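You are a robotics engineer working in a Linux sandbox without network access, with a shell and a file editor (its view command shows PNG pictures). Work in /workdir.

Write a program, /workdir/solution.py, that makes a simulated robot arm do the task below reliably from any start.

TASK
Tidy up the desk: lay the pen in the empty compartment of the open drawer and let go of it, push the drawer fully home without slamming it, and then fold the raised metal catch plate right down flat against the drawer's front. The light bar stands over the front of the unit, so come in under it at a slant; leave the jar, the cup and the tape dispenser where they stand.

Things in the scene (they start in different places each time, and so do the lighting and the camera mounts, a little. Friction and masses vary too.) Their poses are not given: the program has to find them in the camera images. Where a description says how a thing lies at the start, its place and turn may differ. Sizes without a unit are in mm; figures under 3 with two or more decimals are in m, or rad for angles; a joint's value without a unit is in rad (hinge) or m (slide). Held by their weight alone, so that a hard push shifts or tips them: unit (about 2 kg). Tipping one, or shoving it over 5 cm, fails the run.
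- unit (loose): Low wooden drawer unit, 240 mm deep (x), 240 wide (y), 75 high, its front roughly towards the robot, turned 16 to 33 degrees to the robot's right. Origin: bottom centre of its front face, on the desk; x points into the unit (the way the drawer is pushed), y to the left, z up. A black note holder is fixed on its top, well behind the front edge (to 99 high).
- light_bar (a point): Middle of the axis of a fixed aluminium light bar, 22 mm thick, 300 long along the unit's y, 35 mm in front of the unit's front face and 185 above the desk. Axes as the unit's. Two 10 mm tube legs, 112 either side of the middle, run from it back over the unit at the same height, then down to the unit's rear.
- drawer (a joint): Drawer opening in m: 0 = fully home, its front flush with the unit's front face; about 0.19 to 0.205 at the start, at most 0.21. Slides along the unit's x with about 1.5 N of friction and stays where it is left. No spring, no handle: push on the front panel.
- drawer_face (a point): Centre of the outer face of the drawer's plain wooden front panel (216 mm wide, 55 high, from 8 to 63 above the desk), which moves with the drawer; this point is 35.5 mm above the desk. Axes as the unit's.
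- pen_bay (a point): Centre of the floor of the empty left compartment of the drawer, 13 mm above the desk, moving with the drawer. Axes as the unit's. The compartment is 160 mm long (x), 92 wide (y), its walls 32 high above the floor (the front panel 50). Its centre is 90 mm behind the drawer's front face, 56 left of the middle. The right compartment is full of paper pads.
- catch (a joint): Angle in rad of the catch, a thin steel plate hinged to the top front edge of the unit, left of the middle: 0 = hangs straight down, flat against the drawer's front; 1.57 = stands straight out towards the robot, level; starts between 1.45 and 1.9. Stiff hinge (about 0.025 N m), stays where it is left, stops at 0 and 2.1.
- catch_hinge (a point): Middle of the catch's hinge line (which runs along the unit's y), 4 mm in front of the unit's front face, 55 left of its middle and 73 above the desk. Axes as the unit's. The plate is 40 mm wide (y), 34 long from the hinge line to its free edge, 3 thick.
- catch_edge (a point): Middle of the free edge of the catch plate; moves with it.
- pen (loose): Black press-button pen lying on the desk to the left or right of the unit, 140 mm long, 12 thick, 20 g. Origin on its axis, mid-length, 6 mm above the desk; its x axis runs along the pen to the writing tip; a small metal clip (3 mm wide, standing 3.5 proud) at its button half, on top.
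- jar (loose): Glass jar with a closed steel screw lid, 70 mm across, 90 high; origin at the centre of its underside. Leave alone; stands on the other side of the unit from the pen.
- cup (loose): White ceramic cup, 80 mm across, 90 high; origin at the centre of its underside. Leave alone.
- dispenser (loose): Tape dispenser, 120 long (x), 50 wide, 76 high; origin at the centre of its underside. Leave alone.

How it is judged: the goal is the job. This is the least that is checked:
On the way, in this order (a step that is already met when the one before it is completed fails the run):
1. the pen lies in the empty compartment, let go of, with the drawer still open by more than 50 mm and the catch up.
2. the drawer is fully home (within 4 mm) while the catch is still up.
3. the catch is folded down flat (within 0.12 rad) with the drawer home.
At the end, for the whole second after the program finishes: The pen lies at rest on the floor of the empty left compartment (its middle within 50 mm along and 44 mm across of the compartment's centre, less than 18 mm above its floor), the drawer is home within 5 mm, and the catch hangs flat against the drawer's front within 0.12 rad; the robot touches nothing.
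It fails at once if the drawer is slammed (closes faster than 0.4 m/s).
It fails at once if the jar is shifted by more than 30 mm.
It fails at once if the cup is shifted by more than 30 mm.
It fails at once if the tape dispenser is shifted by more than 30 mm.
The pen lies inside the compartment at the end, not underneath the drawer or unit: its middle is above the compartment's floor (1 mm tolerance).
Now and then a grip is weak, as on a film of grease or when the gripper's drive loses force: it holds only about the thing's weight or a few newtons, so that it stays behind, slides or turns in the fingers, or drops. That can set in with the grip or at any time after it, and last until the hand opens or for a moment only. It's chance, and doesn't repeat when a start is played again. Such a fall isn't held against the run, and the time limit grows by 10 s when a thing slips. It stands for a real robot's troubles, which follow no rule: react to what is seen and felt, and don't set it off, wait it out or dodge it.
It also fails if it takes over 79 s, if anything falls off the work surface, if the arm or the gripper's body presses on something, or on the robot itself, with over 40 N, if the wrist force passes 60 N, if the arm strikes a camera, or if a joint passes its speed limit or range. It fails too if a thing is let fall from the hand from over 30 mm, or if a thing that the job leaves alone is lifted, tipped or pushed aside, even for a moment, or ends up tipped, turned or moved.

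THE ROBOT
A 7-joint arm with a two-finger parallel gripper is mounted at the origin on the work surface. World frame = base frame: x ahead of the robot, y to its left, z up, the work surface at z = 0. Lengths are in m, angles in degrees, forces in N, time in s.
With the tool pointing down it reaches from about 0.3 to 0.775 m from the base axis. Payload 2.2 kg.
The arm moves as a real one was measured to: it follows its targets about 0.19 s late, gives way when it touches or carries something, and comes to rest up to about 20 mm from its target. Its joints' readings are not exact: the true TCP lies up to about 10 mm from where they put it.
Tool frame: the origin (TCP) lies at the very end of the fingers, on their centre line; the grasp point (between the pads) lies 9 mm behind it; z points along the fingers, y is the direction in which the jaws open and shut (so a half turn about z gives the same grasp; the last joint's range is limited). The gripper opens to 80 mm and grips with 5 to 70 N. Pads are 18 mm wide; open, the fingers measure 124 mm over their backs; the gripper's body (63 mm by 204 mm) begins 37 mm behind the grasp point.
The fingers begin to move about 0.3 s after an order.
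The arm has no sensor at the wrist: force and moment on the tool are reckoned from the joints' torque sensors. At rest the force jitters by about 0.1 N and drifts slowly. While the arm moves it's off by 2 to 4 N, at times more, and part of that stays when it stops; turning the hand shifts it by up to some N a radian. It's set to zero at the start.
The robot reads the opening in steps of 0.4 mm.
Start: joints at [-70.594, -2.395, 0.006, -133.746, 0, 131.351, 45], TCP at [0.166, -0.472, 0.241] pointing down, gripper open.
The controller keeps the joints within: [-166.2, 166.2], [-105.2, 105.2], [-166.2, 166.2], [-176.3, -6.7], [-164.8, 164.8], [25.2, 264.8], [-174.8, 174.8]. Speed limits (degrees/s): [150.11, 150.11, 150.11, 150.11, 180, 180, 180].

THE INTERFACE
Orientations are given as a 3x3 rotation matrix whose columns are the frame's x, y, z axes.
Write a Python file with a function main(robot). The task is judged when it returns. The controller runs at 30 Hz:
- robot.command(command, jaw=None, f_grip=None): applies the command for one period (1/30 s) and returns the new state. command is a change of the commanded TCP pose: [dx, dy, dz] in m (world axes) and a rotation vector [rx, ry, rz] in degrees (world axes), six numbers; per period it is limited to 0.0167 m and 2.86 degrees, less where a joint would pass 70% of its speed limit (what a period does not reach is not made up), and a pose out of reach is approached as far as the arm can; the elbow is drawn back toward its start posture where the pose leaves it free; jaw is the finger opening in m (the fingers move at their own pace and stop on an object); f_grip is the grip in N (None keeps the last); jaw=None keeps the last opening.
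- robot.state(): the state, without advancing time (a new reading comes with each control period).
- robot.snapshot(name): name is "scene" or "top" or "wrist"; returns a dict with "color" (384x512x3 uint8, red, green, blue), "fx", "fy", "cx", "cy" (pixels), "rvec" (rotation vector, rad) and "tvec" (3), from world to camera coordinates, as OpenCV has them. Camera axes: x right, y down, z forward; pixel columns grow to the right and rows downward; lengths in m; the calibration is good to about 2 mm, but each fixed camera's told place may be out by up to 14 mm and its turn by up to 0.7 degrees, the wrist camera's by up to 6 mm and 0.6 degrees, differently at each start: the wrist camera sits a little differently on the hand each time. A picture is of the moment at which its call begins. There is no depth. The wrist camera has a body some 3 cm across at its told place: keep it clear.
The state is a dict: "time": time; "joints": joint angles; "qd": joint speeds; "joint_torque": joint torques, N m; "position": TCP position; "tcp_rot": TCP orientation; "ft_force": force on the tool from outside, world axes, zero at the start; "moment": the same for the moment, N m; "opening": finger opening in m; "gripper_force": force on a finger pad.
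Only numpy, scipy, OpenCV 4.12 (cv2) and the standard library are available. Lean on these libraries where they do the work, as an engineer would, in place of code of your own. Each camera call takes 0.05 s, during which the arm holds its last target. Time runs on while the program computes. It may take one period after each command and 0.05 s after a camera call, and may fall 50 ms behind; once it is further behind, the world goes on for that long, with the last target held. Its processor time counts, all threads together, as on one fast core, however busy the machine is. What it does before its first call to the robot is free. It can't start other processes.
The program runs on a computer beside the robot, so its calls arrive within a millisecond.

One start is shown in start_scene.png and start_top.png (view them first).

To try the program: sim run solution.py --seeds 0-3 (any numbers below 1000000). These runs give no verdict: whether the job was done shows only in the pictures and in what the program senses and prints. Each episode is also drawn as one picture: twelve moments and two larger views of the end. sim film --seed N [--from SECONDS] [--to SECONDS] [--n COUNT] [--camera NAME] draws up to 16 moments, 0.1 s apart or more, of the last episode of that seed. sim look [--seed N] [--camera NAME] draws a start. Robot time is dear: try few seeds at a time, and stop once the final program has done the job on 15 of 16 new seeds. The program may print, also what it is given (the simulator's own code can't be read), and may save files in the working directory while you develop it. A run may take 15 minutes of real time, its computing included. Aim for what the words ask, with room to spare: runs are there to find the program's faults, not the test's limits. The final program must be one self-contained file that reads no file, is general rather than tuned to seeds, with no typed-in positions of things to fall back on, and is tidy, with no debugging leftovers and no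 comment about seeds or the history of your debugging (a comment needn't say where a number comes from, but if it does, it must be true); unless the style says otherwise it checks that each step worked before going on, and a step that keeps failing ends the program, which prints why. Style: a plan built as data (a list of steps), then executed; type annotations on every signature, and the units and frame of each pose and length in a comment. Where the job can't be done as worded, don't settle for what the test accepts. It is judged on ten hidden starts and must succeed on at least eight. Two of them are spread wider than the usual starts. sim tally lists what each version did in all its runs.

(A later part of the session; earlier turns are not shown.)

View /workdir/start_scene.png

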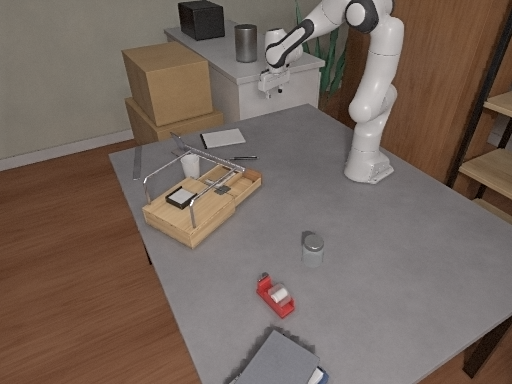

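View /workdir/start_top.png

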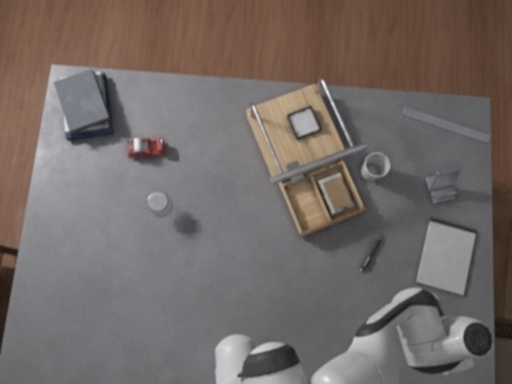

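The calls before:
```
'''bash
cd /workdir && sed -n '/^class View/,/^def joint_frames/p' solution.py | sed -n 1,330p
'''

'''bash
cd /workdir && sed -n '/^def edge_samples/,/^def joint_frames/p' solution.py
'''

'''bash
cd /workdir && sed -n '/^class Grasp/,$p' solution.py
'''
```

```text
class View:
    """A picture (RGB), its camera matrix (pixels) and the camera's pose (world)."""
    image: Array
    matrix: Array
    frame: Array

    @staticmethod
    def of(shot: dict[str, Any]) -> View:
        """View from one of the robot's snapshots."""
        matrix = np.array([[shot["fx"], 0, shot["cx"]], [0, shot["fy"], shot["cy"]], [0, 0, 1]])
        rotation = Rotation.from_rotvec(shot["rvec"]).as_matrix()
        return View(shot["color"], matrix, np.linalg.inv(pose(shot["tvec"], rotation)))

    def project(self, points: ArrayLike) -> Array:
        """Pixels of points (m, world)."""
        scaled = local(self.frame, points) @ self.matrix.T
        return scaled[..., :2] / np.maximum(scaled[..., 2:], 1e-3)

    def rays(self, pixels: ArrayLike) -> Array:
        """Directions (world) through pixels, scaled to a depth of 1 m."""
        flat = (np.asarray(pixels, float) - self.matrix[:2, 2]) / np.diag(self.matrix)[:2]
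        return np.concatenate([flat, np.ones_like(flat[..., :1])], -1) @ self.frame[:3, :3].T

    def sample(self, values: Array, points: Array) -> Array:
        """A per-pixel array read at a grid of points (m, world)."""
        return read(values, self.project(points))

    def sees(self, points: Array) -> Array:
        """Which points (m, world) fall inside the picture."""
        pixels = self.project(points)
        return np.all((pixels > 2) & (pixels < np.array(self.image.shape[1::-1]) - 3), axis=-1)

    @cached_property
    def brightness(self) -> Array:
        """Log brightness per pixel."""
        return np.log(cv2.cvtColor(self.image, cv2.COLOR_RGB2GRAY).astype(np.float32) + 8)

    @cached_property
    def warmth(self) -> Array:
        """Log of red over blue per pixel: high on wood, near zero on the desk, metal and pen."""
        colour = cv2.GaussianBlur(self.image.astype(np.float32), (0, 0), 0.7) + 8
        return np.log(colour[..., 0] / colour[..., 2])

    @cached_property
    def tint(self) -> Array:
        """Red less blue per pixel, as a share of white: linear, so it places edges without bias."""
        colour = cv2.GaussianBlur(self.image.astype(np.float32), (0, 0), 0.7)
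        return (colour[..., 0] - colour[..., 2]) / 255

    @cached_property
    def woodiness(self) -> Array:
        """Warmth, levelled out within the wood so that only its outline remains."""
        return ndimage.grey_closing(np.clip(self.warmth, 0.1, 0.4), 27)

    @cached_property
    def paleness(self) -> Array:
        """Per pixel, a value that is lower on the black pen than on desk, wood or shadow."""
        return self.brightness + 1.5 * self.warmth


def read(values: Array, pixels: Array) -> Array:
    """A per-pixel array interpolated at a grid of pixel positions."""
    return cv2.remap(values, pixels.astype(np.float32), None, cv2.INTER_LINEAR,
                     borderMode=cv2.BORDER_REPLICATE)


def grid(frame: Array, half_x: float, half_y: float, step: float) -> Array:
    """Points (m) on the xy plane of `frame`: columns run along x, rows along y."""
    x, y = np.meshgrid(*(np.arange(-round(half / step), round(half / step) + 1) * step
                         for half in (half_x, half_y)))
    return apply(frame, np.dstack([x, y, np.zeros_like(x)]))


def desk_grid(height: float, step: float) -> Array:
    """Points (m, world) at `height` over the desk in front of the robot."""
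    return grid(pose([0.55, 0, height]), 0.42, 0.66, step)


def in_reach(points: Array) -> Array:
    """Which points (m, world) lie about within the arm's reach."""
    radius = np.hypot(points[..., 0], points[..., 1])
    return (radius > 0.26) & (radius < 0.78)


def relative_shade(view: View, points: Array) -> Array:
    """Log brightness at a desk grid (m, world), relative to that of the desk round about."""
    grey = view.sample(cv2.cvtColor(view.image, cv2.COLOR_RGB2GRAY), points)
    return np.log((grey + 5.0) / (cv2.medianBlur(grey, 91) + 5.0)).astype(np.float32)


def find_unit(top: View) -> Unit:
    """Rough pose of the unit: where its outline best matches the wood in the top picture."""
    step, yaws = 0.005, np.arange(-10, 62, 2)
    points = desk_grid(PANEL_TOP, step)
    warmth = top.sample(top.warmth, points)
    wood = np.clip((warmth - np.median(warmth) - 0.1) / 0.15, 0, 1)
    patch, scores = grid(pose(), 0.3, 0.3, step), []
    for yaw in yaws:
        model = Unit(pose(rotation=turn("z", yaw)), USUAL_OPENING)
        inner = model.covers(patch) & ~model.covers(patch, -0.03)
        outer = model.covers(patch, 0.03) & ~model.covers(patch)
        outer &= local(model.frame, patch)[..., 0] < 0.15
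        kernel = (inner / inner.sum() - outer / outer.sum()).astype(np.float32)
        scores.append(cv2.filter2D(wood, -1, kernel, borderType=cv2.BORDER_CONSTANT))
    scores = np.array(scores) * in_reach(points)
    if scores.max() < 0.4:
        raise StepFailed("the top camera does not see the unit")
    best, row, column = np.unravel_index(scores.argmax(), scores.shape)
    return Unit(pose(points[row, column] * [1, 1, 0], turn("z", yaws[best])), USUAL_OPENING)


def arm_mask(top: View, joints: Array) -> Array:
    """1 on the pixels that the arm covers at the given joint angles (degrees), else 0."""
    mask, places = np.zeros(top.image.shape[:2], np.float32), joint_frames(joints)[:, :3, 3]
    for point in np.vstack([line(a, b, 0.02) for a, b in zip(places, places[1:])]):
        radius = top.matrix[0, 0] * ARM_RADIUS / local(top.frame, point)[2]
        cv2.circle(mask, top.project(point).astype(int), int(radius), 1, cv2.FILLED)
    return mask


def find_clutter(top: View, unit: Unit, mask: Array) -> Array:
    """Obstacle rows (m, world) round the cup, the jar and the red dispenser, outside `mask`."""
    step, margin = 0.003, 0.005
    points = desk_grid(CUP_TOP, step)
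    shade = cv2.GaussianBlur(relative_shade(top, points), (0, 0), 1)
    slope = (cv2.Sobel(shade, -1, 1, 0) + 1j * cv2.Sobel(shade, -1, 0, 1)) / 8
    direction = slope ** 2 / (np.abs(slope) ** 2 + 0.006 ** 2)  # doubled angle: either polarity
    patch = grid(pose(), 0.048, 0.048, step) @ [1, 1j, 0]
    ring = np.exp(-0.5 * ((np.abs(patch) - 0.036) / 0.004) ** 2)
    ring /= ring.sum()
    radial = ring * np.exp(2j * np.angle(patch))
    roundness = (cv2.filter2D(direction.real, -1, radial.real)
                 + cv2.filter2D(direction.imag, -1, radial.imag))
    rim_shade = cv2.filter2D(cv2.dilate(shade, np.ones((3, 3))), -1, ring)  # a shadow's is dark
    roundness += 2 * np.minimum(rim_shade, 0.15)
    roundness *= (rim_shade > 0) & ~unit.covers(points, 0.045) & (top.sample(mask, points) == 0)
    peaks = (roundness == ndimage.maximum_filter(roundness, 21)) & (roundness > 0.75)
    rim = np.array([turn("z", angle)[:, 0] for angle in range(0, 360, 10)]) * CUP_RADIUS
    outlines = [(centre + rim, CUP_TOP) for centre in points[peaks]]

    points = desk_grid(DISPENSER_TOP / 2, step)
    red, green, blue = np.moveaxis(top.sample(top.image, points) + 5.0, -1, 0)
    reddish = (np.log(red * blue / green ** 2) > 0.2) & (red > 1.25 * green)
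    reddish &= ~unit.covers(points, 0.02) & (points[..., 0] < unit.frame[0, 3] + 0.15)
    reddish = ndimage.binary_opening(reddish)
    labels, count = ndimage.label(ndimage.binary_dilation(reddish, iterations=10))  # over the roll
    if count:
        blob = points[reddish & (labels == np.bincount(labels[reddish]).argmax())]
        box = np.c_[cv2.boxPoints(cv2.minAreaRect(blob[:, :2].astype(np.float32))), np.zeros(4)]
        outlines = [(ring, height) for ring, height in outlines  # less the roll of tape
                    if np.linalg.norm((ring.mean(axis=0) - box.mean(axis=0))[:2]) > 0.055]
        outlines.append((np.vstack([line(box[i - 1], box[i]) for i in range(4)]), DISPENSER_TOP))
    rings = [spheres(outline * [1, 1, 0] + [0, 0, z], margin)
             for outline, height in outlines for z in np.arange(height - margin, 0, -0.02)]
    return np.vstack(rings) if rings else np.empty((0, 4))


def find_stripes(values: Array, points: Array, step: float, limit: float,
                 penalty: Array) -> Iterator[tuple[Array, float]]:
    """Poses (world) and scores of pen-sized low stripes in `values` on a grid, the best first.

    `step` (m) is the grid's; contrast counts up to `limit`; `penalty` is charged on the flanks.
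    """
    patch, yaws, scores = grid(pose(), BARREL_HALF, BARREL_HALF, step), range(0, 180, 5), []
    for yaw in yaws:
        rotation = turn("z", yaw)
        flanks = [np.c_[np.eye(2), side * rotation[:2, 1] * 0.014 / step] for side in (-1, 1)]
        (left, left_cost), (right, right_cost) = (
            [cv2.warpAffine(layer, flank, layer.shape[::-1], borderMode=cv2.BORDER_REPLICATE)
             for layer in (values, penalty)] for flank in flanks)
        ridge = np.clip(np.minimum(left, right) - values, -limit / 3, limit)
        along, across, _ = np.moveaxis(np.abs(patch @ rotation), -1, 0)
        kernel = ((across < 0.0035) & (along < BARREL_HALF)).astype(np.float32)
        scores.append(cv2.filter2D(ridge - np.maximum(left_cost, right_cost), -1,
                                   kernel / kernel.sum(), borderType=cv2.BORDER_CONSTANT))
    best, best_yaw = np.max(scores, axis=0), np.argmax(scores, axis=0)
    while best.max() > limit / 4:
        cell = np.unravel_index(best.argmax(), best.shape)
        stripe = pose(points[cell], turn("z", yaws[best_yaw[cell]]))
        yield stripe, float(best[cell])
        best[np.all(np.abs(local(stripe, points)) < [0.08, 0.015, 1], axis=-1)] = 0


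def find_pen_from_top(top: View, mask: Array, ruled_out: Sequence[Array]) -> Array:
    """Rough pose (world) of the pen on the desk, outside `mask` and `ruled_out` (m, world)."""
    step = 0.003
    points = desk_grid(PEN_RADIUS, step)
    shade, warmth = relative_shade(top, points), top.sample(top.warmth, points)
    penalty = (2 * np.clip(cv2.blur(shade, (5, 5)) - 0.12, 0, 0.3)
               + 2 * np.clip(warmth - np.median(warmth) - 0.12, 0, 0.2)
               + top.sample(mask, points) + ~in_reach(points))
    penalty = cv2.dilate(penalty.astype(np.float32), np.ones((3, 3)))
    for pen, _ in find_stripes(shade, points, step, 0.3, penalty):
        if all(np.linalg.norm(pen[:3, 3] - place) > 0.06 for place in ruled_out):
            return pen
    raise StepFailed("the top camera does not see the pen")


def pen_edges() -> tuple[Array, Array, Array]:
    """Points (m, pen frame) on the pen's edges, and two sets of weighted directions (x, y).

    The first leads to the paler side of the edge; the second out of the pen, on its outline.
    """
    radius, clip_top, button, none = BARREL_WIDTH / 2, PEN_RADIUS + 0.003, 0.003, (0, 0)
    arc = np.array([turn("x", angle)[:, 2] for angle in range(-60, 61, 5)]) * radius
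    edges = [(arc + [CONE_X, 0, 0], (1, 0), none), (arc + [BUTTON_X, 0, 0], (-1, 0), none)]
    for side, clip_end in zip((1, -1), CLIP_X):
        lines = [((BUTTON_X, radius, 0), (CONE_X, radius, 0), (0, 1), (0, 0.5)),
                 ((CONE_X + 0.002, radius, 0), (PEN_HALF, 0.001, 0), none, (0.1, 0.4)),
                 ((-PEN_HALF, button, 0), (BUTTON_X - 0.002, button, 0), none, (0, 0.3)),
                 ((-PEN_HALF, 0, 0), (-PEN_HALF, button, 0), none, (-0.2, 0)),
                 ((clip_end, -0.002, clip_top), (clip_end, 0.002, clip_top), (0.4 * side, 0), none),
                 ((CLIP_X[0], 0.0015, clip_top), (CLIP_X[1], 0.0015, clip_top), (0, -0.3), none)]
        edges += [(line(a, b, 0.0005) * [1, side, 1], *np.multiply(ways, [1, side]))
                  for a, b, *ways in lines]
    rows = [(point, *np.divide(ways, len(points))) for points, *ways in edges for point in points]
    return tuple(map(np.array, zip(*rows)))


def match_pen(view: View, rough: Array) -> tuple[float, Array]:
    """How well the pen's edges can be matched near a rough level pose, and where (world)."""
    step, half = 0.0005, np.array([160, 36])  # the pattern's half size in steps
    points, slopes = grid(rough, 0.108, 0.03, step), []
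    for values, faint in ((view.paleness, 0.05), (np.clip(view.warmth, 0.1, 0.4), 0.02)):
        strip = view.sample(values, points)
        slope = np.dstack([ndimage.gaussian_filter(strip, 1.3, axis) for axis in ((0, 1), (1, 0))])
        slopes.append(slope / (np.linalg.norm(slope, axis=2, keepdims=True) + faint))
    slopes = np.dstack(slopes)
    eye, (marks, paler, outward), matches = local(rough, view.frame[:3, 3]), pen_edges(), []
    for yaw in np.add.outer([0, 180], np.arange(-6, 7, 1.2)).ravel():
        rotation = turn("z", yaw)
        rays = marks @ rotation.T - eye
        cells = np.round((eye - rays * eye[2] / rays[:, 2:])[:, :2] / step + half).astype(int)
        cells = np.clip(cells, 0, 2 * half)
        ways = np.hstack([paler @ rotation[:2, :2].T, outward @ rotation[:2, :2].T])
        pattern = np.zeros((*(2 * half[::-1] + 1), 4), np.float32)
        np.add.at(pattern, tuple(cells.T[::-1]), ways)
        _, peak, _, corner = cv2.minMaxLoc(cv2.matchTemplate(slopes, pattern, cv2.TM_CCORR))
        # The outline of the metal ends, brighter or darker than the ground, tells tip from button.
        ends = np.abs(np.sum(slopes[tuple((cells + corner).T[::-1])][:, :2] * ways[:, 2:], axis=1))
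        matches.append((peak + 2.5 * ends[~paler.any(axis=1)].sum(), peak,
                        pose(points[tuple(half + corner)[::-1]], rough[:3, :3] @ rotation)))
    A, B = (max(m, key=lambda match: match[0]) for m in (matches[:11], matches[11:]))
    print("   pen score %.2f (%.2f) / %.2f (%.2f)" % (A[0], A[1], B[0], B[1]), end=" ")
    return max(matches, key=lambda match: match[0])[1:]


def find_pen(view: View, around: Array, reach: float, mask: Array, least: float) -> Array | None:
    """Pose (world) of the pen in a wrist picture, or None; its x axis points to the tip.

    It is sought within `reach` (m) of `around` (m, world) and taken to lie level at that height;
    `mask` marks the pixels to ignore. Dark stripes are the candidates, shadows among them; the pen
    is the one, not the colour of wood, with the best score for darkness and edges over `least`.
    """
    step, best, best_score = 0.002, None, least
    points = grid(pose(around), reach, reach, step)
    penalty = np.maximum(view.sample(mask, points), ~view.sees(points)) * np.float32(0.5)
    pale = view.sample(cv2.blur(view.paleness, (3, 3)), points)
    for rough, darkness in itertools.islice(find_stripes(pale, points, step, 0.6, penalty), 5):
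        if np.median(view.sample(view.warmth, grid(rough, 0.045, 0.003, 0.001))) < 0.3:
            edges, pen = match_pen(view, rough)
            print("total %.2f" % (edges + 2 * darkness), (pen[:2, 3] * 1e3).round())
            if edges + 2 * darkness > best_score:
                best, best_score = pen, edges + 2 * darkness
            if best_score > least + 0.6:  # beyond doubt
                break
    return best


def triangulate_pen(eyes: Sequence[Array], sightings: Sequence[Array]) -> Array:
    """The pen's pose from its level sightings (poses) from two places (m), all in one frame."""
    normal = np.cross(sightings[1][:3, 0], sightings[1][:3, 3] - eyes[1])  # of a plane through it
    rays = apply(sightings[0], [[-0.05, 0, 0], [0.05, 0, 0]]) - eyes[0]
    back, front = eyes[0] + rays * ((eyes[1] - eyes[0]) @ normal / (rays @ normal))[:, None]
    along = front - back
    pitch = -np.degrees(np.arcsin(along[2] / np.linalg.norm(along)))
    return pose((back + front) / 2, turn("z", heading(along)) @ turn("y", pitch))


def mount_error(view: View, tool: Array, jaw: float) -> Array:
    """Shift (m, tool frame) from the wrist camera's told place to where it sees the pads from."""
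    brightness, seen, expected = view.brightness, [], []
    down, right = cv2.Sobel(brightness, -1, 0, 1), cv2.Sobel(brightness, -1, 1, 0)
    for side in (1, -1):
        expected.append(apply(tool, PAD_MARK - [0, side * jaw / 2, 0]))
        top_edge, inner_edge = np.zeros((2, 61, 61), np.float32)
        top_edge[30, 30 - side * np.arange(4, 28)] = -1
        inner_edge[34:44, 30] = side
        score = (np.maximum(cv2.filter2D(down, -1, top_edge), 0)
                 * np.maximum(cv2.filter2D(right, -1, inner_edge), 0))
        origin = view.project(expected[-1]).round().astype(int) - 38
        window = score[origin[1]:origin[1] + 77, origin[0]:origin[0] + 77]
        near_peak = window * (window > 0.7 * window.max())
        seen.append(origin + ndimage.center_of_mass(near_peak)[::-1])
    rays = view.rays(seen)
    pads = view.frame[:3, 3] + rays.mean(axis=0) * jaw / np.linalg.norm(rays[0] - rays[1])
    error = (np.mean(expected, axis=0) - pads) @ tool[:3, :3]
    if not np.linalg.norm(error) < 0.014:
        raise StepFailed("the wrist camera does not see the finger pads where they should be")
    return error


def hand_mask(view: View, tool: Array, jaw: float, with_pen: bool = False) -> Array:
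    """1 on the pixels that the fingers (and a held pen) cover, else 0."""
    parts = [corners((-0.012, side * (jaw / 2 - 0.003), 0.002),
                     (0.012, side * (jaw / 2 + 0.026), -0.04)) for side in (-1, 1)]
    if with_pen:
        parts.append(corners((-0.02, -0.009, -0.012), (0.085, 0.009, 0.002)))
    return silhouette(view, [apply(tool, part) for part in parts])


def silhouette(view: View, solids: Sequence[Array]) -> Array:
    """1 on the pixels that convex solids (corner points, m, world) cover, else 0."""
    mask = np.zeros(view.image.shape[:2], np.float32)
    for solid in solids:
        hull = cv2.convexHull(np.round(view.project(solid) * 16).astype(np.int32))
        cv2.fillConvexPoly(mask, hull, 1.0, shift=4)
    return mask


def edge_samples(unit: Unit) -> tuple[Array, Array, Array, Array]:
    """Points (m, unit frame) on the unit's edges; their tangents, kinds and whether they slide.

    An "outline" edge may stand against the background, a "lit" one parts a front from the
    brighter top behind it, and a "faint" one has wood of either shade on both sides.
    """
    edges = [(a, b, "outline", index > 0) for index, box in enumerate(unit.boxes())
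             for a, b in itertools.combinations(box, 2) if np.count_nonzero(a - b) == 1]
    face, across = -unit.opening, [(0, UNIT_TOP, "lit", False)]
    if unit.opening > 0.03:
```

```text
def edge_samples(unit: Unit) -> tuple[Array, Array, Array, Array]:
    """Points (m, unit frame) on the unit's edges; their tangents, kinds and whether they slide.

    An "outline" edge may stand against the background, a "lit" one parts a front from the
    brighter top behind it, and a "faint" one has wood of either shade on both sides.
    """
    edges = [(a, b, "outline", index > 0) for index, box in enumerate(unit.boxes())
             for a, b in itertools.combinations(box, 2) if np.count_nonzero(a - b) == 1]
    face, across = -unit.opening, [(0, UNIT_TOP, "lit", False)]
    if unit.opening > 0.03:
        across += [(0, UNIT_TOP - BOARD, "faint", False), (face, PANEL_TOP, "lit", True),
                   (face + PANEL_THICK, PANEL_TOP, "faint", True)]
    else:
        across += [(face, z, "faint", True) for z in (PANEL_BOTTOM, PANEL_TOP)]
        edges += [((face, y, PANEL_BOTTOM), (face, y, PANEL_TOP), "faint", True)
                  for y in (-DRAWER_HALF, DRAWER_HALF)]
    if unit.opening > 0.18:
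        across += [(face + BAY_X[1], WALL_TOP, "faint", True)]
    edges += [((x, -0.104, z), (x, 0.104, z), *flags) for x, z, *flags in across]
    rows = [(point, np.subtract(b, a), *flags) for a, b, *flags in edges
            for point in line(a, b, 0.004)[1:-1] if point[0] < 0.06]
    points, tangents, kinds, sliding = map(np.array, zip(*rows))
    return points, tangents / np.linalg.norm(tangents, axis=1)[:, None], kinds, sliding


def find_edges(view: View, unit: Unit, mask: Array, search: int,
               wanted: Sequence[str]) -> tuple[Array, ...]:
    """Seek the `wanted` kinds of edge within `search` pixels of their place, outside `mask`.

    Returns, for those in sight: the point (m, unit frame), whether it slides with the drawer, the
    edge's normal in the picture, the pixel where it was found, and whether it is distinct.
    """
    points, tangents, kinds, sliding = edge_samples(unit)
    pixels, along, behind = (view.project(apply(unit.frame, points + offset))
                             for offset in (0, 1e-3 * tangents, [1e-3, 0, 0]))
    normals = (along - pixels)[:, ::-1] * [1, -1] / np.linalg.norm(along - pixels, axis=1)[:, None]
    solid = silhouette(view, [apply(unit.frame, box) for box in unit.boxes()])
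    inward = read(solid, pixels[:, None] + np.array([[-2], [2]]) * normals[:, None]) @ [-1, 1]
    rearward = np.sign(np.sum((behind - pixels) * normals, axis=1))
    plates = np.vstack([plate_outline(angle) for angle in (0, 45, 90, 110)])
    covered = np.maximum(mask, silhouette(view, [apply(unit.frame, plates)]))
    usable = (view.sees(apply(unit.frame, points)) & np.isin(kinds, wanted)
              & ((kinds == "outline") == (np.abs(inward) > 0.9)))

    reach, blur = np.arange(-search - 1, search + 1.1, 0.5), max(1.5, search / 6)
    probes = pixels[:, None] + reach[:, None] * normals[:, None]
    wood = 3 * view.tint if search <= FINE_SEARCH else view.woodiness
    woodier, brighter = (ndimage.gaussian_filter1d(read(values, probes), blur, order=1) * blur
                         for values in (wood, view.brightness))
    response = np.select([kinds[:, None] == "outline", kinds[:, None] == "lit"],
                         [woodier * inward[:, None], brighter * rearward[:, None]], np.abs(brighter))
    response *= np.exp(-0.3 * (reach / search) ** 2)
    usable &= read(covered, probes).max(axis=1) == 0
    found = pixels + reach[response.argmax(axis=1), None] * normals
    distinct = response.max(axis=1) > 0.018
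    return tuple(each[usable] for each in (points, sliding, normals, found, distinct))


def align_edges(view: View, unit: Unit, mask: Array, searches: Sequence[int],
                doubt: Sequence[float], guides: Sequence[str]) -> tuple[float, Unit]:
    """One try of `fit_unit`, its wide passes led by the `guides` kinds of edge.

    Returns the share of the edges that match the picture in the end, and the unit.
    """
    place, height, opening = doubt
    spread = np.array([place, place, height, 4 * height, 4 * height, 3 * place, opening])
    start, change = unit, np.zeros(7)

    def changed(by: Array) -> Unit:
        offset = pose(by[:3], Rotation.from_rotvec(by[3:6]).as_matrix())
        return Unit(start.frame @ offset, start.opening + by[6])

    def errors(by: Array) -> Array:
        trial = changed(by)
        slid = apply(trial.frame, shut - np.outer(sliding, [trial.opening, 0, 0]))
        return np.sum((view.project(slid) - found) * normals, axis=1)[distinct]

    def misfit(by: Array) -> Array:
        robust = np.arcsinh(errors(by) * 4 / search)  # outliers count for little
        return np.r_[robust * 0.4, by / spread]  # neighbours share their errors

    for search in searches:
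        wanted = ("outline", "lit", "faint") if search <= FINE_SEARCH else guides
        points, sliding, normals, found, distinct = find_edges(view, unit, mask, search, wanted)
        if distinct.sum() < 25:
            return 0.0, unit
        shut = points + np.outer(sliding, [unit.opening, 0, 0])
        change = optimize.least_squares(misfit, change, x_scale=spread, ftol=1e-4).x
        unit = changed(change)
    return np.sum(np.abs(errors(change)) < 1.5) / len(points), unit


def fit_unit(view: View, unit: Unit, mask: Array, searches: Sequence[int],
             doubt: Sequence[float]) -> Unit:
    """Refine the unit's pose and opening so that its edges lie on those in the picture.

    `searches` are the pixel ranges of the successive passes. `doubt` (m) says how far off its
    place, its height and its opening may be. `mask` marks the pixels to ignore.
    """
    fits = []
    for guides in (["outline"], ["outline", "lit"]):  # the lighting decides which works better
        fits.append(align_edges(view, unit, mask, searches, doubt, guides))
        if fits[-1][0] > 0.9:
            break
    agreeing, unit = max(fits, key=lambda fit: fit[0])
    unit.__dict__["agree"] = agreeing
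    if agreeing < 0.45:
        raise StepFailed(f"only {agreeing:.0%} of the unit's edges match the picture")
    return unit


def measure_opening(view: View, unit: Unit) -> Unit:
    """Slide the case along the wide-open drawer to where its lit top begins in the picture."""
    points = grid(unit.drawer @ pose([USUAL_OPENING, -0.025, UNIT_TOP]), 0.02, 0.045, 0.0005)
    profile = np.median(np.exp(view.sample(view.brightness, points)), axis=0)
    if view.sees(points).mean() < 0.75:
        return unit
    edge = points[0, ndimage.gaussian_filter1d(profile, 2, order=1).argmax()]
    opening = float(local(unit.drawer, edge)[0])
    return Unit(unit.drawer @ pose([opening, 0, 0]), opening)


def catch_angle(view: View, unit: Unit) -> float:
    """The catch's angle (degrees): where the plate's outline best parts metal from wood.

    Two angles put the free edge equally low in the picture; its width tells them apart.
    """
    angles, scores = np.arange(-9.0, 121.0), []
    sight = HINGE - local(unit.frame, view.frame[:3, 3])
    below = np.cross([0, 1, 0], sight) / np.linalg.norm(sight)  # across the line of sight
    outward = np.repeat([[0, -1, 0], below, [0, 1, 0]], 12, axis=0)[:, None]
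    probes = outward * (np.array([[-1.5], [-0.5], [0.5], [1.5]]) * 0.001 + [0, PLATE_SHOWS[0], 0])
    probes = np.vstack([probes + [0, shift, 0] for shift in np.linspace(-0.002, 0.002, 9)])
    for angle in angles:
        outline = plate_outline(angle) + np.outer([0, 1, 1, 0], below) * PLATE_SHOWS[1]
        rim = np.concatenate(np.linspace(outline[:-1], outline[1:], 14, axis=1)[:, 1:-1])
        warmth = view.sample(view.warmth, apply(unit.frame, np.tile(rim, (9, 1))[:, None] + probes))
        scores.append((np.clip(warmth, 0.05, 0.45) @ [-1, -1, 1, 1]).reshape(9, -1).sum(1).max())
    return float(angles[np.argmax(scores)])


def measure_grasp(view: View, tool: Array, lean: float) -> tuple[float, float]:
    """How the pen is held, seen against wood, if the hand leans on it by `lean` (degrees).

    Returns its offset (m) as in `Grasp`, and how far (m) the barrel is from where that lean puts
    it, by its width in the picture; 0 if too little of the barrel shows.
    """
    axis, grip = turn("y", lean)[:, 0], np.array([0, 0, -GRIP_DEPTH])
    rows = np.arange(int(view.project(apply(tool, PAD_MARK))[1]) - 12)
    ends = view.project(apply(tool, [grip, grip + PEN_HALF * axis]))
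    columns, offsets = np.polyval(np.polyfit(ends[:, 1], ends[:, 0], 1), rows), np.arange(-48, 49)
    pixels = np.dstack(np.broadcast_arrays(columns[:, None] + offsets, rows[:, None]))
    core = ndimage.uniform_filter1d(read(view.warmth, pixels), 4)[:, np.abs(offsets) < 16]
    wood = np.flatnonzero(ndimage.median_filter(core.min(axis=1), 5) > 0.2)
    if not wood.size or wood[-1] > len(rows) - 10:
        raise StepFailed("the pen's end is not in sight")
    eye, rays = local(tool, view.frame[:3, 3]), view.rays(np.c_[columns, rows]) @ tool[:3, :3]
    lengths, depths = np.array([np.linalg.solve(np.c_[axis, -ray][::2], (eye - grip)[::2])
                                for ray in rays[wood[-1]:]]).T
    slope = ndimage.gaussian_filter(read(view.tint, pixels[wood[-1]:]), (2, 1), order=(0, 1))
    left, right = offsets[slope.argmin(axis=1)], offsets[slope.argmax(axis=1)]
    from_end = lengths[0] - lengths
    barrel = (from_end > PEN_HALF - CONE_X + 0.002) & (from_end < 0.04)
    if barrel.sum() < 15:
        return PEN_HALF - lengths[0], 0.0
    middle = np.median((left + right)[(from_end > 0.003) & (from_end < 0.008)]) / 2
    half = min(np.median(middle - left[barrel]), np.median(right[barrel] - middle))  # no clip
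    seen_depth = view.matrix[0, 0] * BARREL_WIDTH / max(2 * half, 1)
    return PEN_HALF - lengths[0], float(seen_depth - depths[barrel].mean())


# ------------------------------------------------------------------------------------ motion

def joint_frames(joints: Array) -> Array:
```

```text
class Grasp:
    """How the hand holds the pen, in a pen frame whose x axis points away from the camera."""
    offset: float  # m from the pen's middle towards the camera
    lean: float  # degrees: the hand leans towards the camera's side
    roll: float = 0.0  # degrees about the pen
    skew: float = 0.0  # degrees about the vertical: the closing jaws turn the pen by this

    @property
    def tool(self) -> Array:
        """The tool's pose (pen frame)."""
        rotation = turn("z", self.skew) @ turn("x", self.roll) @ hand_rotation(0, self.lean)
        return pose([-self.offset, 0, 0], rotation) @ pose([0, 0, GRIP_DEPTH])

    @property
    def jaw(self) -> float:
        """The opening (m) with which the fingers come down round the pen."""
        return JAW_PICK + 2 * PAD_HALF * np.tan(np.radians(abs(self.skew)))

    @property
    def cost(self) -> float:
        """How much clearance (m) it must gain to be preferred to a plain grip in the middle."""
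        return 0.12 * self.offset + 0.0005 * abs(self.roll) + 0.00015 * abs(self.skew)


GRASPS = sorted((Grasp(offset, 7 - 330 * offset, roll, skew)  # the lean keeps the wrist off the bar
                 for offset in (0.007, 0.016, 0.025, 0.035) for roll in (0, -4, 4, -8, 8)
                 for skew in (0, -13, 13, -26, 26)), key=lambda grasp: grasp.cost)


def lies_in_bay(pen: Array) -> bool:
    """Whether a pen at this pose (drawer frame) lies in the bay, with neither end on a wall."""
    low, high = np.transpose([BAY_X, BAY_Y, (0, FLOOR + PEN_RADIUS + 0.014)])
    ends = apply(pen, [[-0.05, 0, 0], [0.05, 0, 0]])
    return bool(np.all((ends > low) & (ends < high)))


def pen_gap(pen: Array, obstacles: Array) -> float:
    """Least distance (m) from a pen at world pose `pen` to the obstacles."""
    return float(np.min(box_distance(local(pen, obstacles[:, :3]), 0, (PEN_HALF, 0, 0))
                        - obstacles[:, 3]) - PEN_RADIUS)


def room_from_above(tool: Array, jaw: float, obstacles: Array) -> float:
    """Least clearance (m) of the hand as it comes straight down to world pose `tool`."""
    near = obstacles[np.linalg.norm(obstacles[:, :2] - tool[:2, 3], axis=1) < 0.15]
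    wrist_yaw = to_coords(tool)[3] - heading(tool[:3, 3])
    if not (-105 < wrist_yaw < 208 and in_reach(tool[:3, 3])):  # the last joint's range, the arm's
        return -np.inf
    if not len(near):
        return AMPLE_ROOM
    return min(AMPLE_ROOM, *(clearance(shifted(tool, [0, 0, rise]), jaw, near)
                             for rise in (0, 0.035, 0.07, 0.1)))


def plan_grasp(pen: Array, obstacles: Array) -> tuple[Array, Grasp, float]:
    """The best grasp of a pen at world pose `pen`: its pen frame, itself, its clearance (m)."""
    frames = sorted((pen, pen @ pose(rotation=turn("z", 180))),  # camera towards the base first
                    key=lambda frame: -frame[:2, 0] @ pen[:2, 3])
    best, best_score = (pen, GRASPS[0], -np.inf), -np.inf
    for grasp, (frame, turning) in itertools.product(GRASPS, zip(frames, (0.0, 0.002))):
        cost = grasp.cost + turning
        if AMPLE_ROOM - cost <= best_score:
            continue
        room = room_from_above(frame @ grasp.tool, grasp.jaw, obstacles)
        if grasp.skew:
            turned = frame @ grasp.tool @ np.linalg.inv(replace(grasp, skew=0).tool)
            room = min(room, pen_gap(turned, obstacles))
        if room - cost > best_score:
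            best, best_score = (frame, grasp, room), room - cost
    return best


def plan_sweep(pen: Array, obstacles: Array) -> tuple[Array, float, Array, float]:
    """The best sideways push of a hemmed-in pen (world pose): squarely, or else at one end.

    Returns the tool's first pose (world), the opening (m), the push (m, world) and the
    clearance (m). The hand may lean away from what hems the pen in, its camera uppermost.
    """
    touches = [(0.0, 0.05, 0), (0.0, 0.074, 0)]  # place along the pen (m), opening (m), hand's twist
    touches += itertools.product((-0.045, 0.045), [JAW_PUSH], (0, -30, 30))
    stances = [(180, 0), (180, 10), (0, 0), (0, 12), (0, 24), (0, 36)]  # flip and lean (degrees)
    best, best_score = (pen, JAW_PUSH, np.zeros(3), -np.inf), -np.inf
    for (along, jaw, twist), side, (flip, lean) in itertools.product(touches, (1, -1), stances):
        cost = 0.0001 * lean + 0.01 * jaw + 0.1 * abs(along)
        if AMPLE_ROOM - cost <= best_score:
            continue
        away = side * pen[:3, 1]
        rotation = (turn("z", heading(away) + twist) @ turn("y", lean) @ turn("z", flip)
                    @ CAMERA_BEHIND)
        behind = (PEN_RADIUS * np.tan(np.radians(45 + lean / 2)) + 0.005
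                  + PAD_HALF * np.cos(np.radians(lean)) + TIP_THICK * np.sin(np.radians(abs(twist))))
        tip_height = PAD_HALF * np.sin(np.radians(lean)) - PEN_RADIUS
        start, push = pose(apply(pen, [along, -side * behind, tip_height]), rotation), away * 0.07
        swung = pen @ pose([-along, 0, 0], turn("z", 35 * side * np.sign(along))) @ pose([along, 0, 0])
        room = min(pen_gap(swung, obstacles) if along else pen_gap(shifted(pen, push), obstacles) - 0.015,
                   *(room_from_above(shifted(start, push * part), jaw, obstacles)
                     for part in (0, 0.5, 1)))
        if room - cost > best_score:
            best, best_score = (start, jaw, push, room), room - cost
    return best


class Job:
    """The steps of the job, and what is known of the scene (all poses in the world frame)."""

    def __init__(self, robot: Any) -> None:
        self.robot = robot
        self.arm = Arm(robot)
        self.home = self.arm.tool
        self.unit: Unit
        self.top: View  # the top picture, its camera shifted to agree with the wrist camera
        self.clutter: Array  # obstacle rows
        self.pen: Array  # where the pen was last seen or held
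        self.picked_at: Array  # tool pose in which the pen was gripped
        self.picked_from: Array  # the pen's pose then
        self.grasp: Grasp
        self.not_the_pen: list[Array] = []  # places (m) where a close look found no pen
        self.seen_from_top = True  # the pen's pose comes from the top camera
        self.stowed = False  # the pen has been seen lying in the bay
        self.catch = CATCH_UP[1]  # degrees

    # Poses.

    def obstacles(self) -> Array:
        """Obstacle rows (m, world) of everything but the pen."""
        return np.vstack([self.unit.obstacles(), self.clutter])

    def over_desk(self, frame: Array, height: float) -> Array:
        """A pose raised or lowered to `height` (m) above the desk."""
        return shifted(frame, [0, 0, self.unit.frame[2, 3] + height - frame[2, 3]])

    def hand_yaw(self, x: float, y: float) -> float:
        """The yaw (degrees, unit frame) for the upright hand over x, y (m, drawer frame)."""
        bearing = heading(apply(self.unit.drawer, [x, y, 0])) - heading(self.unit.frame[:3, 0])
        return min(BAY_YAW, bearing + MOST_YAW)

    def carrying(self, x: float, y: float, z: float, pitch: float) -> Array:
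        """Tool pose with the pen's middle at x, y, z (m, drawer frame), far end pitched down."""
        yaw = self.hand_yaw(0.06, y)
        x -= np.clip(0.003 - self.grasp.offset, 0, 0.007)  # a grip far along nears the light bar
        if z > PANEL_TOP:  # up here, more yaw swings the hand's body towards the light bar
            x -= BODY_HALF[1] * np.radians(BAY_YAW - yaw)
        rotation = turn("z", yaw) @ turn("y", pitch) @ turn("x", BAY_ROLL)
        return self.unit.drawer @ pose([x, y, z], rotation) @ self.grasp.tool

    def route_to_bay(self) -> list[Array]:
        """Tool poses from above the place of the pick to above the bay.

        The route stays low, so that a slipping pen does not fall far, if the light bar allows.
        """
        frame, obstacles = self.unit.frame, self.obstacles()

        def drawn_back(tool: Array) -> Array:
            excess = local(frame, tool[:3, 3])[0] - (BAR_X - 0.135)  # there it can turn freely
            return shifted(tool, frame[:3, 0] * -max(excess, 0))

        lifted, over_bay = self.over_desk(self.picked_at, LOW), self.carrying(*OVER_BAY)
        ending = [drawn_back(over_bay), over_bay]
        low = [lifted, drawn_back(lifted), *ending]
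        if all(clearance(tool, JAW_RELEASE, obstacles) > 0.015 and np.hypot(*tool[:2, 3]) > 0.31
               for tool in path_through(low[:-1], 0.6, 200)):
            return low
        return [lifted, self.over_desk(lifted, HIGH), self.over_desk(ending[0], HIGH), *ending]

    def pushing(self, rotation: Array, opening: float, y: float = PUSH_Y,
                jaw: float = JAW_OPEN) -> Array:
        """Tool pose with the left fingertip at `y` on the drawer's face, `opening` out (all m)."""
        point = np.array([-opening, y, PUSH_Z])
        return self.unit.frame @ fingertip_pose(rotation, jaw, point, np.array([-1.0, 0, 0]))

    def on_plate(self, angle: float, gap: float = 0.0) -> Array:
        """Tool pose with the left fingertip `gap` (m) off the catch, that being at `angle`."""
        along, out = plate_axes(angle)
        point = HINGE + along * 0.022 + out * (PLATE_THICK / 2 + gap)
        return self.unit.frame @ fingertip_pose(slant_rotation(), JAW_OPEN, point, out)

    # The pen.

    def locate_unit(self) -> None:
        """Calibrate the wrist camera and find the unit, first from the top, then from close by."""
        arm = self.arm
        arm.move(self.home, precision=None)
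        arm.mount += mount_error(arm.look()[0], arm.tool, arm.state["opening"])
        top = View.of(self.robot.snapshot("top"))
        hidden = arm_mask(top, arm.state["joints"])
        self.unit = rough = fit_unit(top, find_unit(top), hidden, (5, 5), (0.01, 0.0005, 0.001))
        for _ in range(2):  # look again if the top camera was far out
            aimed = self.unit.drawer[:3, 3]
            self.survey(0.095, 0.01, 0.03)
            if np.linalg.norm((self.unit.drawer[:3, 3] - aimed)[:2]) < 0.022:
                break
        self.top = replace(top, frame=shifted(
            top.frame, (self.unit.drawer[:3, 3] - rough.drawer[:3, 3]) * [1, 1, 0]))
        self.clutter = find_clutter(self.top, self.unit, hidden)
        self.pen = find_pen_from_top(self.top, hidden, [])

    def survey(self, x: float, y: float, doubt: float) -> tuple[View, Array]:
        """Measure the open drawer, up to `doubt` (m) out, from over x, y (m, drawer frame).

        Returns the picture and the mask of the hand in it.
        """
        self.rise_to(self.unit.drawer @ pose([x, y, HIGH], hand_rotation(self.hand_yaw(x, y), -6)))
        view, mask = self.arm.look()
        unit = fit_unit(view, self.unit, mask, (50, 25, 12, 6, 4), (doubt, 0.006, 0.001))
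        self.unit = fit_unit(view, measure_opening(view, unit), mask, (4, 3), (0.003, 0.003, 0.001))
        return view, mask

    def rise_to(self, goal: Array) -> None:
        """Rise, backing away from the light bar if over the drawer, and go to the high `goal`."""
        arm, frame = self.arm, self.unit.frame
        x, y, z = local(frame, arm.target[:3, 3])
        if z < LOW + 0.02:
            back = min(0.0, BAR_X - 0.1 - x) if abs(y) < DRAWER_HALF else 0.0
            arm.move(self.over_desk(shifted(arm.target, frame[:3, 0] * back), LOW), speed=0.2,
                     precision=None)
        arm.jaw = JAW_OPEN
        arm.move_to_look(self.over_desk(arm.target, HIGH), goal)

    def pen_on_unit(self) -> bool:
        """Whether some of the pen, as last known, is over the unit or its drawer."""
        return bool(self.unit.covers(apply(self.pen, line((-0.06, 0, 0), (0.06, 0, 0)))).any())

    def locate_pen(self) -> None:
        """Measure the pen's pose from above, and note whether it lies in the bay."""
        arm, searches = self.arm, [self.seek_on_desk, self.seek_on_unit]
        if arm.holding:
            self.put_pen_back()
        if self.seen_from_top:
            searches.pop()
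        elif self.pen_on_unit():
            searches.reverse()
        if any(search() for search in searches):
            self.seen_from_top, self.not_the_pen = False, []
            return
        if self.seen_from_top:
            self.not_the_pen.append(self.pen[:3, 3])
        arm.move(self.home, precision=0.01)
        top = replace(self.top, image=self.robot.snapshot("top")["color"])
        self.pen = find_pen_from_top(top, arm_mask(top, arm.state["joints"]), self.not_the_pen)
        self.seen_from_top = True
        raise StepFailed("the pen is not where it was expected")

    def sight_on_desk(self, reach: float) -> Array | None:
        """The pen's pose if it is seen on the desk within `reach` (m) of its last known place."""
        view, mask = self.arm.look()
        unit = silhouette(view, [apply(self.unit.frame, box) for box in self.unit.boxes()])
        around = self.over_desk(self.pen, PEN_RADIUS)[:3, 3]
        return find_pen(view, around, reach, np.maximum(mask, unit), DESK_SCORE)

    def seek_on_desk(self) -> bool:
        """Look for the pen round its last known place, with the hand turned ready to grip it."""
        frame, grasp, _ = plan_grasp(self.pen, self.obstacles())
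        self.rise_to(self.over_desk(frame @ Grasp(0.02, 0, skew=grasp.skew).tool, HIGH))
        pen = self.sight_on_desk(0.18)
        if pen is None:
            return False
        miss = pen[:3, 1] @ (pen - self.pen)[:3, 3]  # m, across the pen
        if self.seen_from_top and abs(miss) < 0.025:  # the things near by are as far out
            self.clutter[:, :3] += pen[:3, 1] * miss
        self.pen = pen
        return True

    def seek_on_unit(self) -> bool:
        """Look for the pen in and on the drawer, from two places so as to get its height."""
        place, eyes, sightings = np.array([0.085, -0.01]), [], []  # all in the drawer frame
        for _ in range(2):
            view, mask = self.survey(*place, 0.008)
            view = replace(view, frame=np.linalg.inv(self.unit.drawer) @ view.frame)
            guesses = (find_pen(view, np.array([0.09, 0.02, z + PEN_RADIUS]), 0.17, mask, WOOD_SCORE)
                       for z in (FLOOR, WALL_TOP))
            pen = next((guess for guess in guesses if guess is not None), None)
            if pen is None:
                return False
            eyes, sightings = eyes + [view.frame[:3, 3]], sightings + [pen]
            place = place + pen[:2, 1] * np.copysign(0.06, pen[:2, 1] @ [-1, 1])  # across the pen
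        pen = triangulate_pen(eyes, sightings)
        print("   pen", (apply(pen, [[-0.064, 0, 0], [0.064, 0, 0]]) * 1000).round().tolist())
        self.pen, self.stowed = self.unit.drawer @ pen, lies_in_bay(pen)
        return True

    def pen_is_raised(self) -> bool:
        """Whether the pen was last seen in or on the unit rather than on the desk."""
        return bool(self.pen[2, 3] - self.unit.frame[2, 3] > PEN_RADIUS + 0.002)

    def grasp_merit(self) -> float:
        """The best grasp's clearance less its cost (m)."""
        _, grasp, room = plan_grasp(self.pen, self.obstacles())
        return room - grasp.cost

    def pen_is_free(self) -> bool:
        """Whether the pen needs no moving before it can be gripped."""
        return self.stowed or self.pen_is_raised() or self.grasp_merit() > 0.002

    def sweep_pen(self) -> None:
        """Push a hemmed-in pen sideways into the open, if that leaves the hand more room."""
        arm = self.arm
        start, jaw, push, room = plan_sweep(self.pen, self.obstacles())
        if room < max(self.grasp_merit() + 0.005, -0.002):
            return
        arm.jaw = jaw
        arm.move(self.over_desk(start, HIGH), shifted(start, [0, 0, 0.05]), spin=65,
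                 precision=0.004)
        arm.move(shifted(start, [0, 0, 0.014]), speed=0.1)
        arm.touch_down(0.028)
        low = shifted(arm.target, [0, 0, 0.002])
        arm.move(low, shifted(low, push), speed=0.05, precision=None)
        self.pen = shifted(self.pen, push)
        self.locate_pen()

    def pick_pen(self) -> None:
        """Feel for the surface with the fingers astride the pen, grip it and lift it."""
        arm = self.arm
        frame, grasp, room = plan_grasp(self.pen, self.obstacles())
        print("  ", grasp, round(room * 1000))
        raised = self.pen_is_raised()  # then the tips may touch what it rests on, or feel nothing
        if room < (-0.004 if raised else -0.002):
            raise StepFailed("there is no room for the hand round the pen")
        arm.jaw, arm.grip = grasp.jaw, GRIP_FORCE
        overlook = shifted(frame @ grasp.tool, [0, 0, 0.1 + 2.5 * grasp.offset])  # all of the pen
        arm.move_to_look(self.over_desk(overlook, HIGH), overlook)
        closer = None if raised else self.sight_on_desk(0.09)
        if closer is not None:
            frame = closer @ pose(rotation=turn("z", 180 * (closer[:3, 0] @ frame[:3, 0] < 0)))
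        self.pen = frame
        arm.move(shifted(frame @ grasp.tool, [0, 0, 0.014]), speed=0.15)
        arm.touch_down(0.018 if raised else 0.03)
        arm.set_jaw(0.0)
        if not 1.5 * PEN_RADIUS < arm.state["opening"] < 2.9 * PEN_RADIUS:
            arm.set_jaw(JAW_RELEASE)
            raise StepFailed("the fingers did not close on the pen")
        arm.holding, self.grasp = True, Grasp(grasp.offset, grasp.lean)
        self.picked_at, self.picked_from = arm.target, arm.target @ np.linalg.inv(self.grasp.tool)

    def carry_pen(self) -> None:
        """Bring the pen to above the bay, and measure the drawer and how the pen is held."""
        arm, route = self.arm, self.route_to_bay()
        try:
            arm.move(route[0], speed=0.15, precision=None)
            arm.move(*route[1:], speed=0.22, precision=0.003)
        finally:
            if arm.tool[2, 3] > self.picked_at[2, 3] + 0.02:
                self.pen = self.over_desk(arm.tool @ np.linalg.inv(self.grasp.tool), PEN_RADIUS)
        view, mask = arm.look()
        offset, sag = measure_grasp(view, arm.tool, self.grasp.lean)
        print("   held", round(offset * 1e3, 1), round(sag * 1e3, 1))
        if abs(offset - self.grasp.offset) > 0.016 or not -0.02 < sag < 0.012:
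            raise StepFailed("the pen has slid or turned in the fingers")
        self.grasp = replace(self.grasp, offset=offset)
        self.unit = fit_unit(view, self.unit, mask, (40, 20, 10, 6, 4, 3), (0.008, 0.002, 0.001))
        obstacles = self.unit.obstacles()
        print("   room", round(min(clearance(self.carrying(*point), JAW_RELEASE, obstacles) for point in INTO_BAY) * 1000, 1))

    def put_pen_back(self) -> None:
        """Lay a badly held pen down where it came from, with a grip light enough to level it."""
        arm, route = self.arm, self.route_to_bay()
        if self.unit.covers(arm.target[:3, 3]):
            arm.move(*route[-2::-1], speed=0.22, precision=0.005)
        else:
            arm.move(route[0], speed=0.15, precision=0.005)
        arm.grip = 8.0
        self.pen = self.picked_from
        arm.move(shifted(self.picked_at, [0, 0, 0.002]), speed=0.08)
        arm.holding = False
        arm.set_jaw(JAW_PICK)

    def lay_pen(self) -> None:
        """Thread the pen under the catch, set it on the bay's floor and let go."""
        arm, path = self.arm, [self.carrying(*point) for point in INTO_BAY]
        self.pen = path[-1] @ np.linalg.inv(self.grasp.tool)
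        arm.move(*path[:2], speed=0.06, spin=20)
        arm.move(*path[2:], speed=0.035, spin=14, precision=None)
        arm.touch_down(0.016)
        arm.holding = False
        arm.set_jaw(JAW_RELEASE)

    # The drawer and the catch.

    def start_drawer(self) -> None:
        """Push the drawer half way with the hand upright: it is too near the base to slant it."""
        arm, yaw, half_way = self.arm, self.hand_yaw(-0.05, 0.05), 0.09
        pushes = [(self.pushing(hand_rotation(yaw, -12), self.unit.opening + 0.022, y, JAW_PUSH),
                   self.pushing(hand_rotation(yaw, 5), half_way, y, JAW_PUSH))
                  for y in (0.065, 0.09, 0.04)]
        start, end = max(pushes, key=lambda push: min(
            room_from_above(tool, JAW_PUSH, self.clutter) for tool in push))
        arm.jaw = JAW_PUSH
        arm.move(self.over_desk(start, LOW), start, speed=0.25, precision=0.004)
        arm.move(end, speed=0.08, precision=0.005)
        self.unit = replace(self.unit, opening=half_way)
        arm.move(shifted(end, self.unit.frame[:3, 0] * -0.03), speed=0.2, precision=None)
        arm.jaw = JAW_OPEN

    def slant_hand(self) -> None:
        """Tilt the hand low down and in the arm's own plane, where the wrist does not flip over."""
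        upright, tilted = apply(self.unit.frame, [[-0.168, 0.04, 0.09], [-0.135, 0.04, 0.105]])
        self.arm.move(pose(upright, hand_rotation(heading(upright), 5)), speed=0.2, precision=0.005)
        self.arm.move(pose(tilted, hand_rotation(heading(tilted), 45)), spin=40, precision=None)

    def inspect_front(self) -> None:
        """Measure the unit, its drawer and its catch from in front, with the hand slanted."""
        viewpoint = pose([-0.105 - 0.3 * self.unit.opening, 0.05, 0.155], slant_rotation(46))
        self.arm.move(self.unit.frame @ viewpoint, speed=0.2, spin=45, precision=0.004)
        view, mask = self.arm.look()
        self.unit = fit_unit(view, self.unit, mask, (50, 25, 12, 6, 4, 3), (0.015, 0.005, 0.008))
        self.catch = catch_angle(view, self.unit)
        print(f"  drawer open {self.unit.opening * 1000:.1f} mm, catch at {self.catch:.0f} degrees")

    def shut_drawer(self) -> None:
        """Push the drawer home, the last of the way at a crawl, with the catch between the fingers."""
        arm, rotation = self.arm, slant_rotation()
        eased = SLANT - 130 * self.unit.opening  # far out, the full slant would cramp the elbow
        start = self.pushing(slant_rotation(eased), self.unit.opening + 0.02)
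        near, beyond = self.pushing(rotation, 0.016), self.pushing(rotation, -0.01)
        arm.move(shifted(start, [0, 0, 0.05]), start, speed=0.2, spin=45, precision=0.004)
        arm.push_to_stop(path_through([start, near], 0.06, 45)
                         + path_through([near, beyond], 0.014, 45), 0.4)
        print("   felt", (local(self.pushing(rotation, 0), arm.tool[:3, 3]) @ rotation.T * 1000).round(1))
        arm.move(self.pushing(rotation, 0.06), speed=0.15, precision=None)
        self.unit = replace(self.unit, opening=0.0)
        self.inspect_front()

    def fold_catch(self) -> None:
        """Sweep the left fingertip round the hinge until the plate lies against the drawer."""
        arm, start = self.arm, self.on_plate(self.catch, 0.009)
        arc = [self.on_plate(angle) for angle in np.linspace(self.catch, 20, 8)]
        beyond = shifted(arc[-1], self.unit.frame[:3, 0] * 0.018)
        arm.move(shifted(start, self.unit.frame[:3, :3] @ [-0.04, 0, 0.01]), start, speed=0.15)
        arm.push_to_stop(path_through([start, *arc], 0.03, 45)
                         + path_through([arc[-1], beyond], 0.012, 45), 0.9)
        print("   felt", (local(self.on_plate(0), arm.tool[:3, 3]) @ slant_rotation().T * 1000).round(1))
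        arm.move(self.on_plate(0, 0.05), speed=0.15, precision=None)
        self.inspect_front()


@dataclass(frozen=True)
class Step:
    """One step of the plan. Its action raises StepFailed if it notices that it went wrong."""
    name: str
    action: Callable[[], None]
    skip: Callable[[], bool] = lambda: False  # true if there is no need for the step
    check: Callable[[], bool] = lambda: True  # true if, by what was measured, the step worked
    retry_from: str = ""  # the step to go back to after a failure, if not this one
    tries: int = 3


def make_plan(job: Job) -> list[Step]:
    """The steps of the job, in order."""
    def stowed() -> bool:
        return job.stowed

    def drawer_home() -> bool:
        return job.unit.opening < 0.0035

    find_pen_again = {"retry_from": "find the pen", "tries": 4}
    return [
        Step("find the unit", job.locate_unit, tries=2),
        Step("find the pen", job.locate_pen, tries=4),
        Step("make room round the pen", job.sweep_pen, job.pen_is_free, **find_pen_again),
        Step("grip the pen", job.pick_pen, stowed, **find_pen_again),
        Step("carry the pen", job.carry_pen, stowed, **find_pen_again),
        Step("lay the pen in the bay", job.lay_pen, stowed, **find_pen_again),
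        Step("see the pen lie in the bay", job.locate_pen, stowed, stowed, **find_pen_again),
        Step("push the drawer half way", job.start_drawer, tries=2),
        Step("slant the hand", job.slant_hand, tries=2),
        Step("see the catch stand up", job.inspect_front, check=lambda: job.catch > 60, tries=2),
        Step("push the drawer home", job.shut_drawer, check=drawer_home),
        Step("fold the catch", job.fold_catch, check=lambda: job.catch < 6 and drawer_home()),
    ]


def execute(plan: Sequence[Step], clock: Callable[[], float]) -> None:
    """Run the plan, going back after a failed step; stop when one step has failed too often."""
    names, failures, index = [step.name for step in plan], Counter(), 0
    while index < len(plan):
        step = plan[index]
        try:
            if not step.skip():
                step.action()
                if not step.check():
                    raise StepFailed("what is seen afterwards is not as it should be")
                print(f"{clock():5.1f} s  done: {step.name}")
            index += 1
        except StepFailed as failure:
            failures[step.name] += 1
            print(f"{clock():5.1f} s  failed: {step.name}: {failure}")
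            if failures[step.name] >= step.tries:
                print(f"Giving up: '{step.name}' has failed {step.tries} times.")
                return
            index = names.index(step.retry_from or step.name)
    print("The desk is tidy.")


def main(robot: Any) -> None:
    """Tidy the desk."""
    execute(make_plan(Job(robot)), lambda: robot.state()["time"])
```

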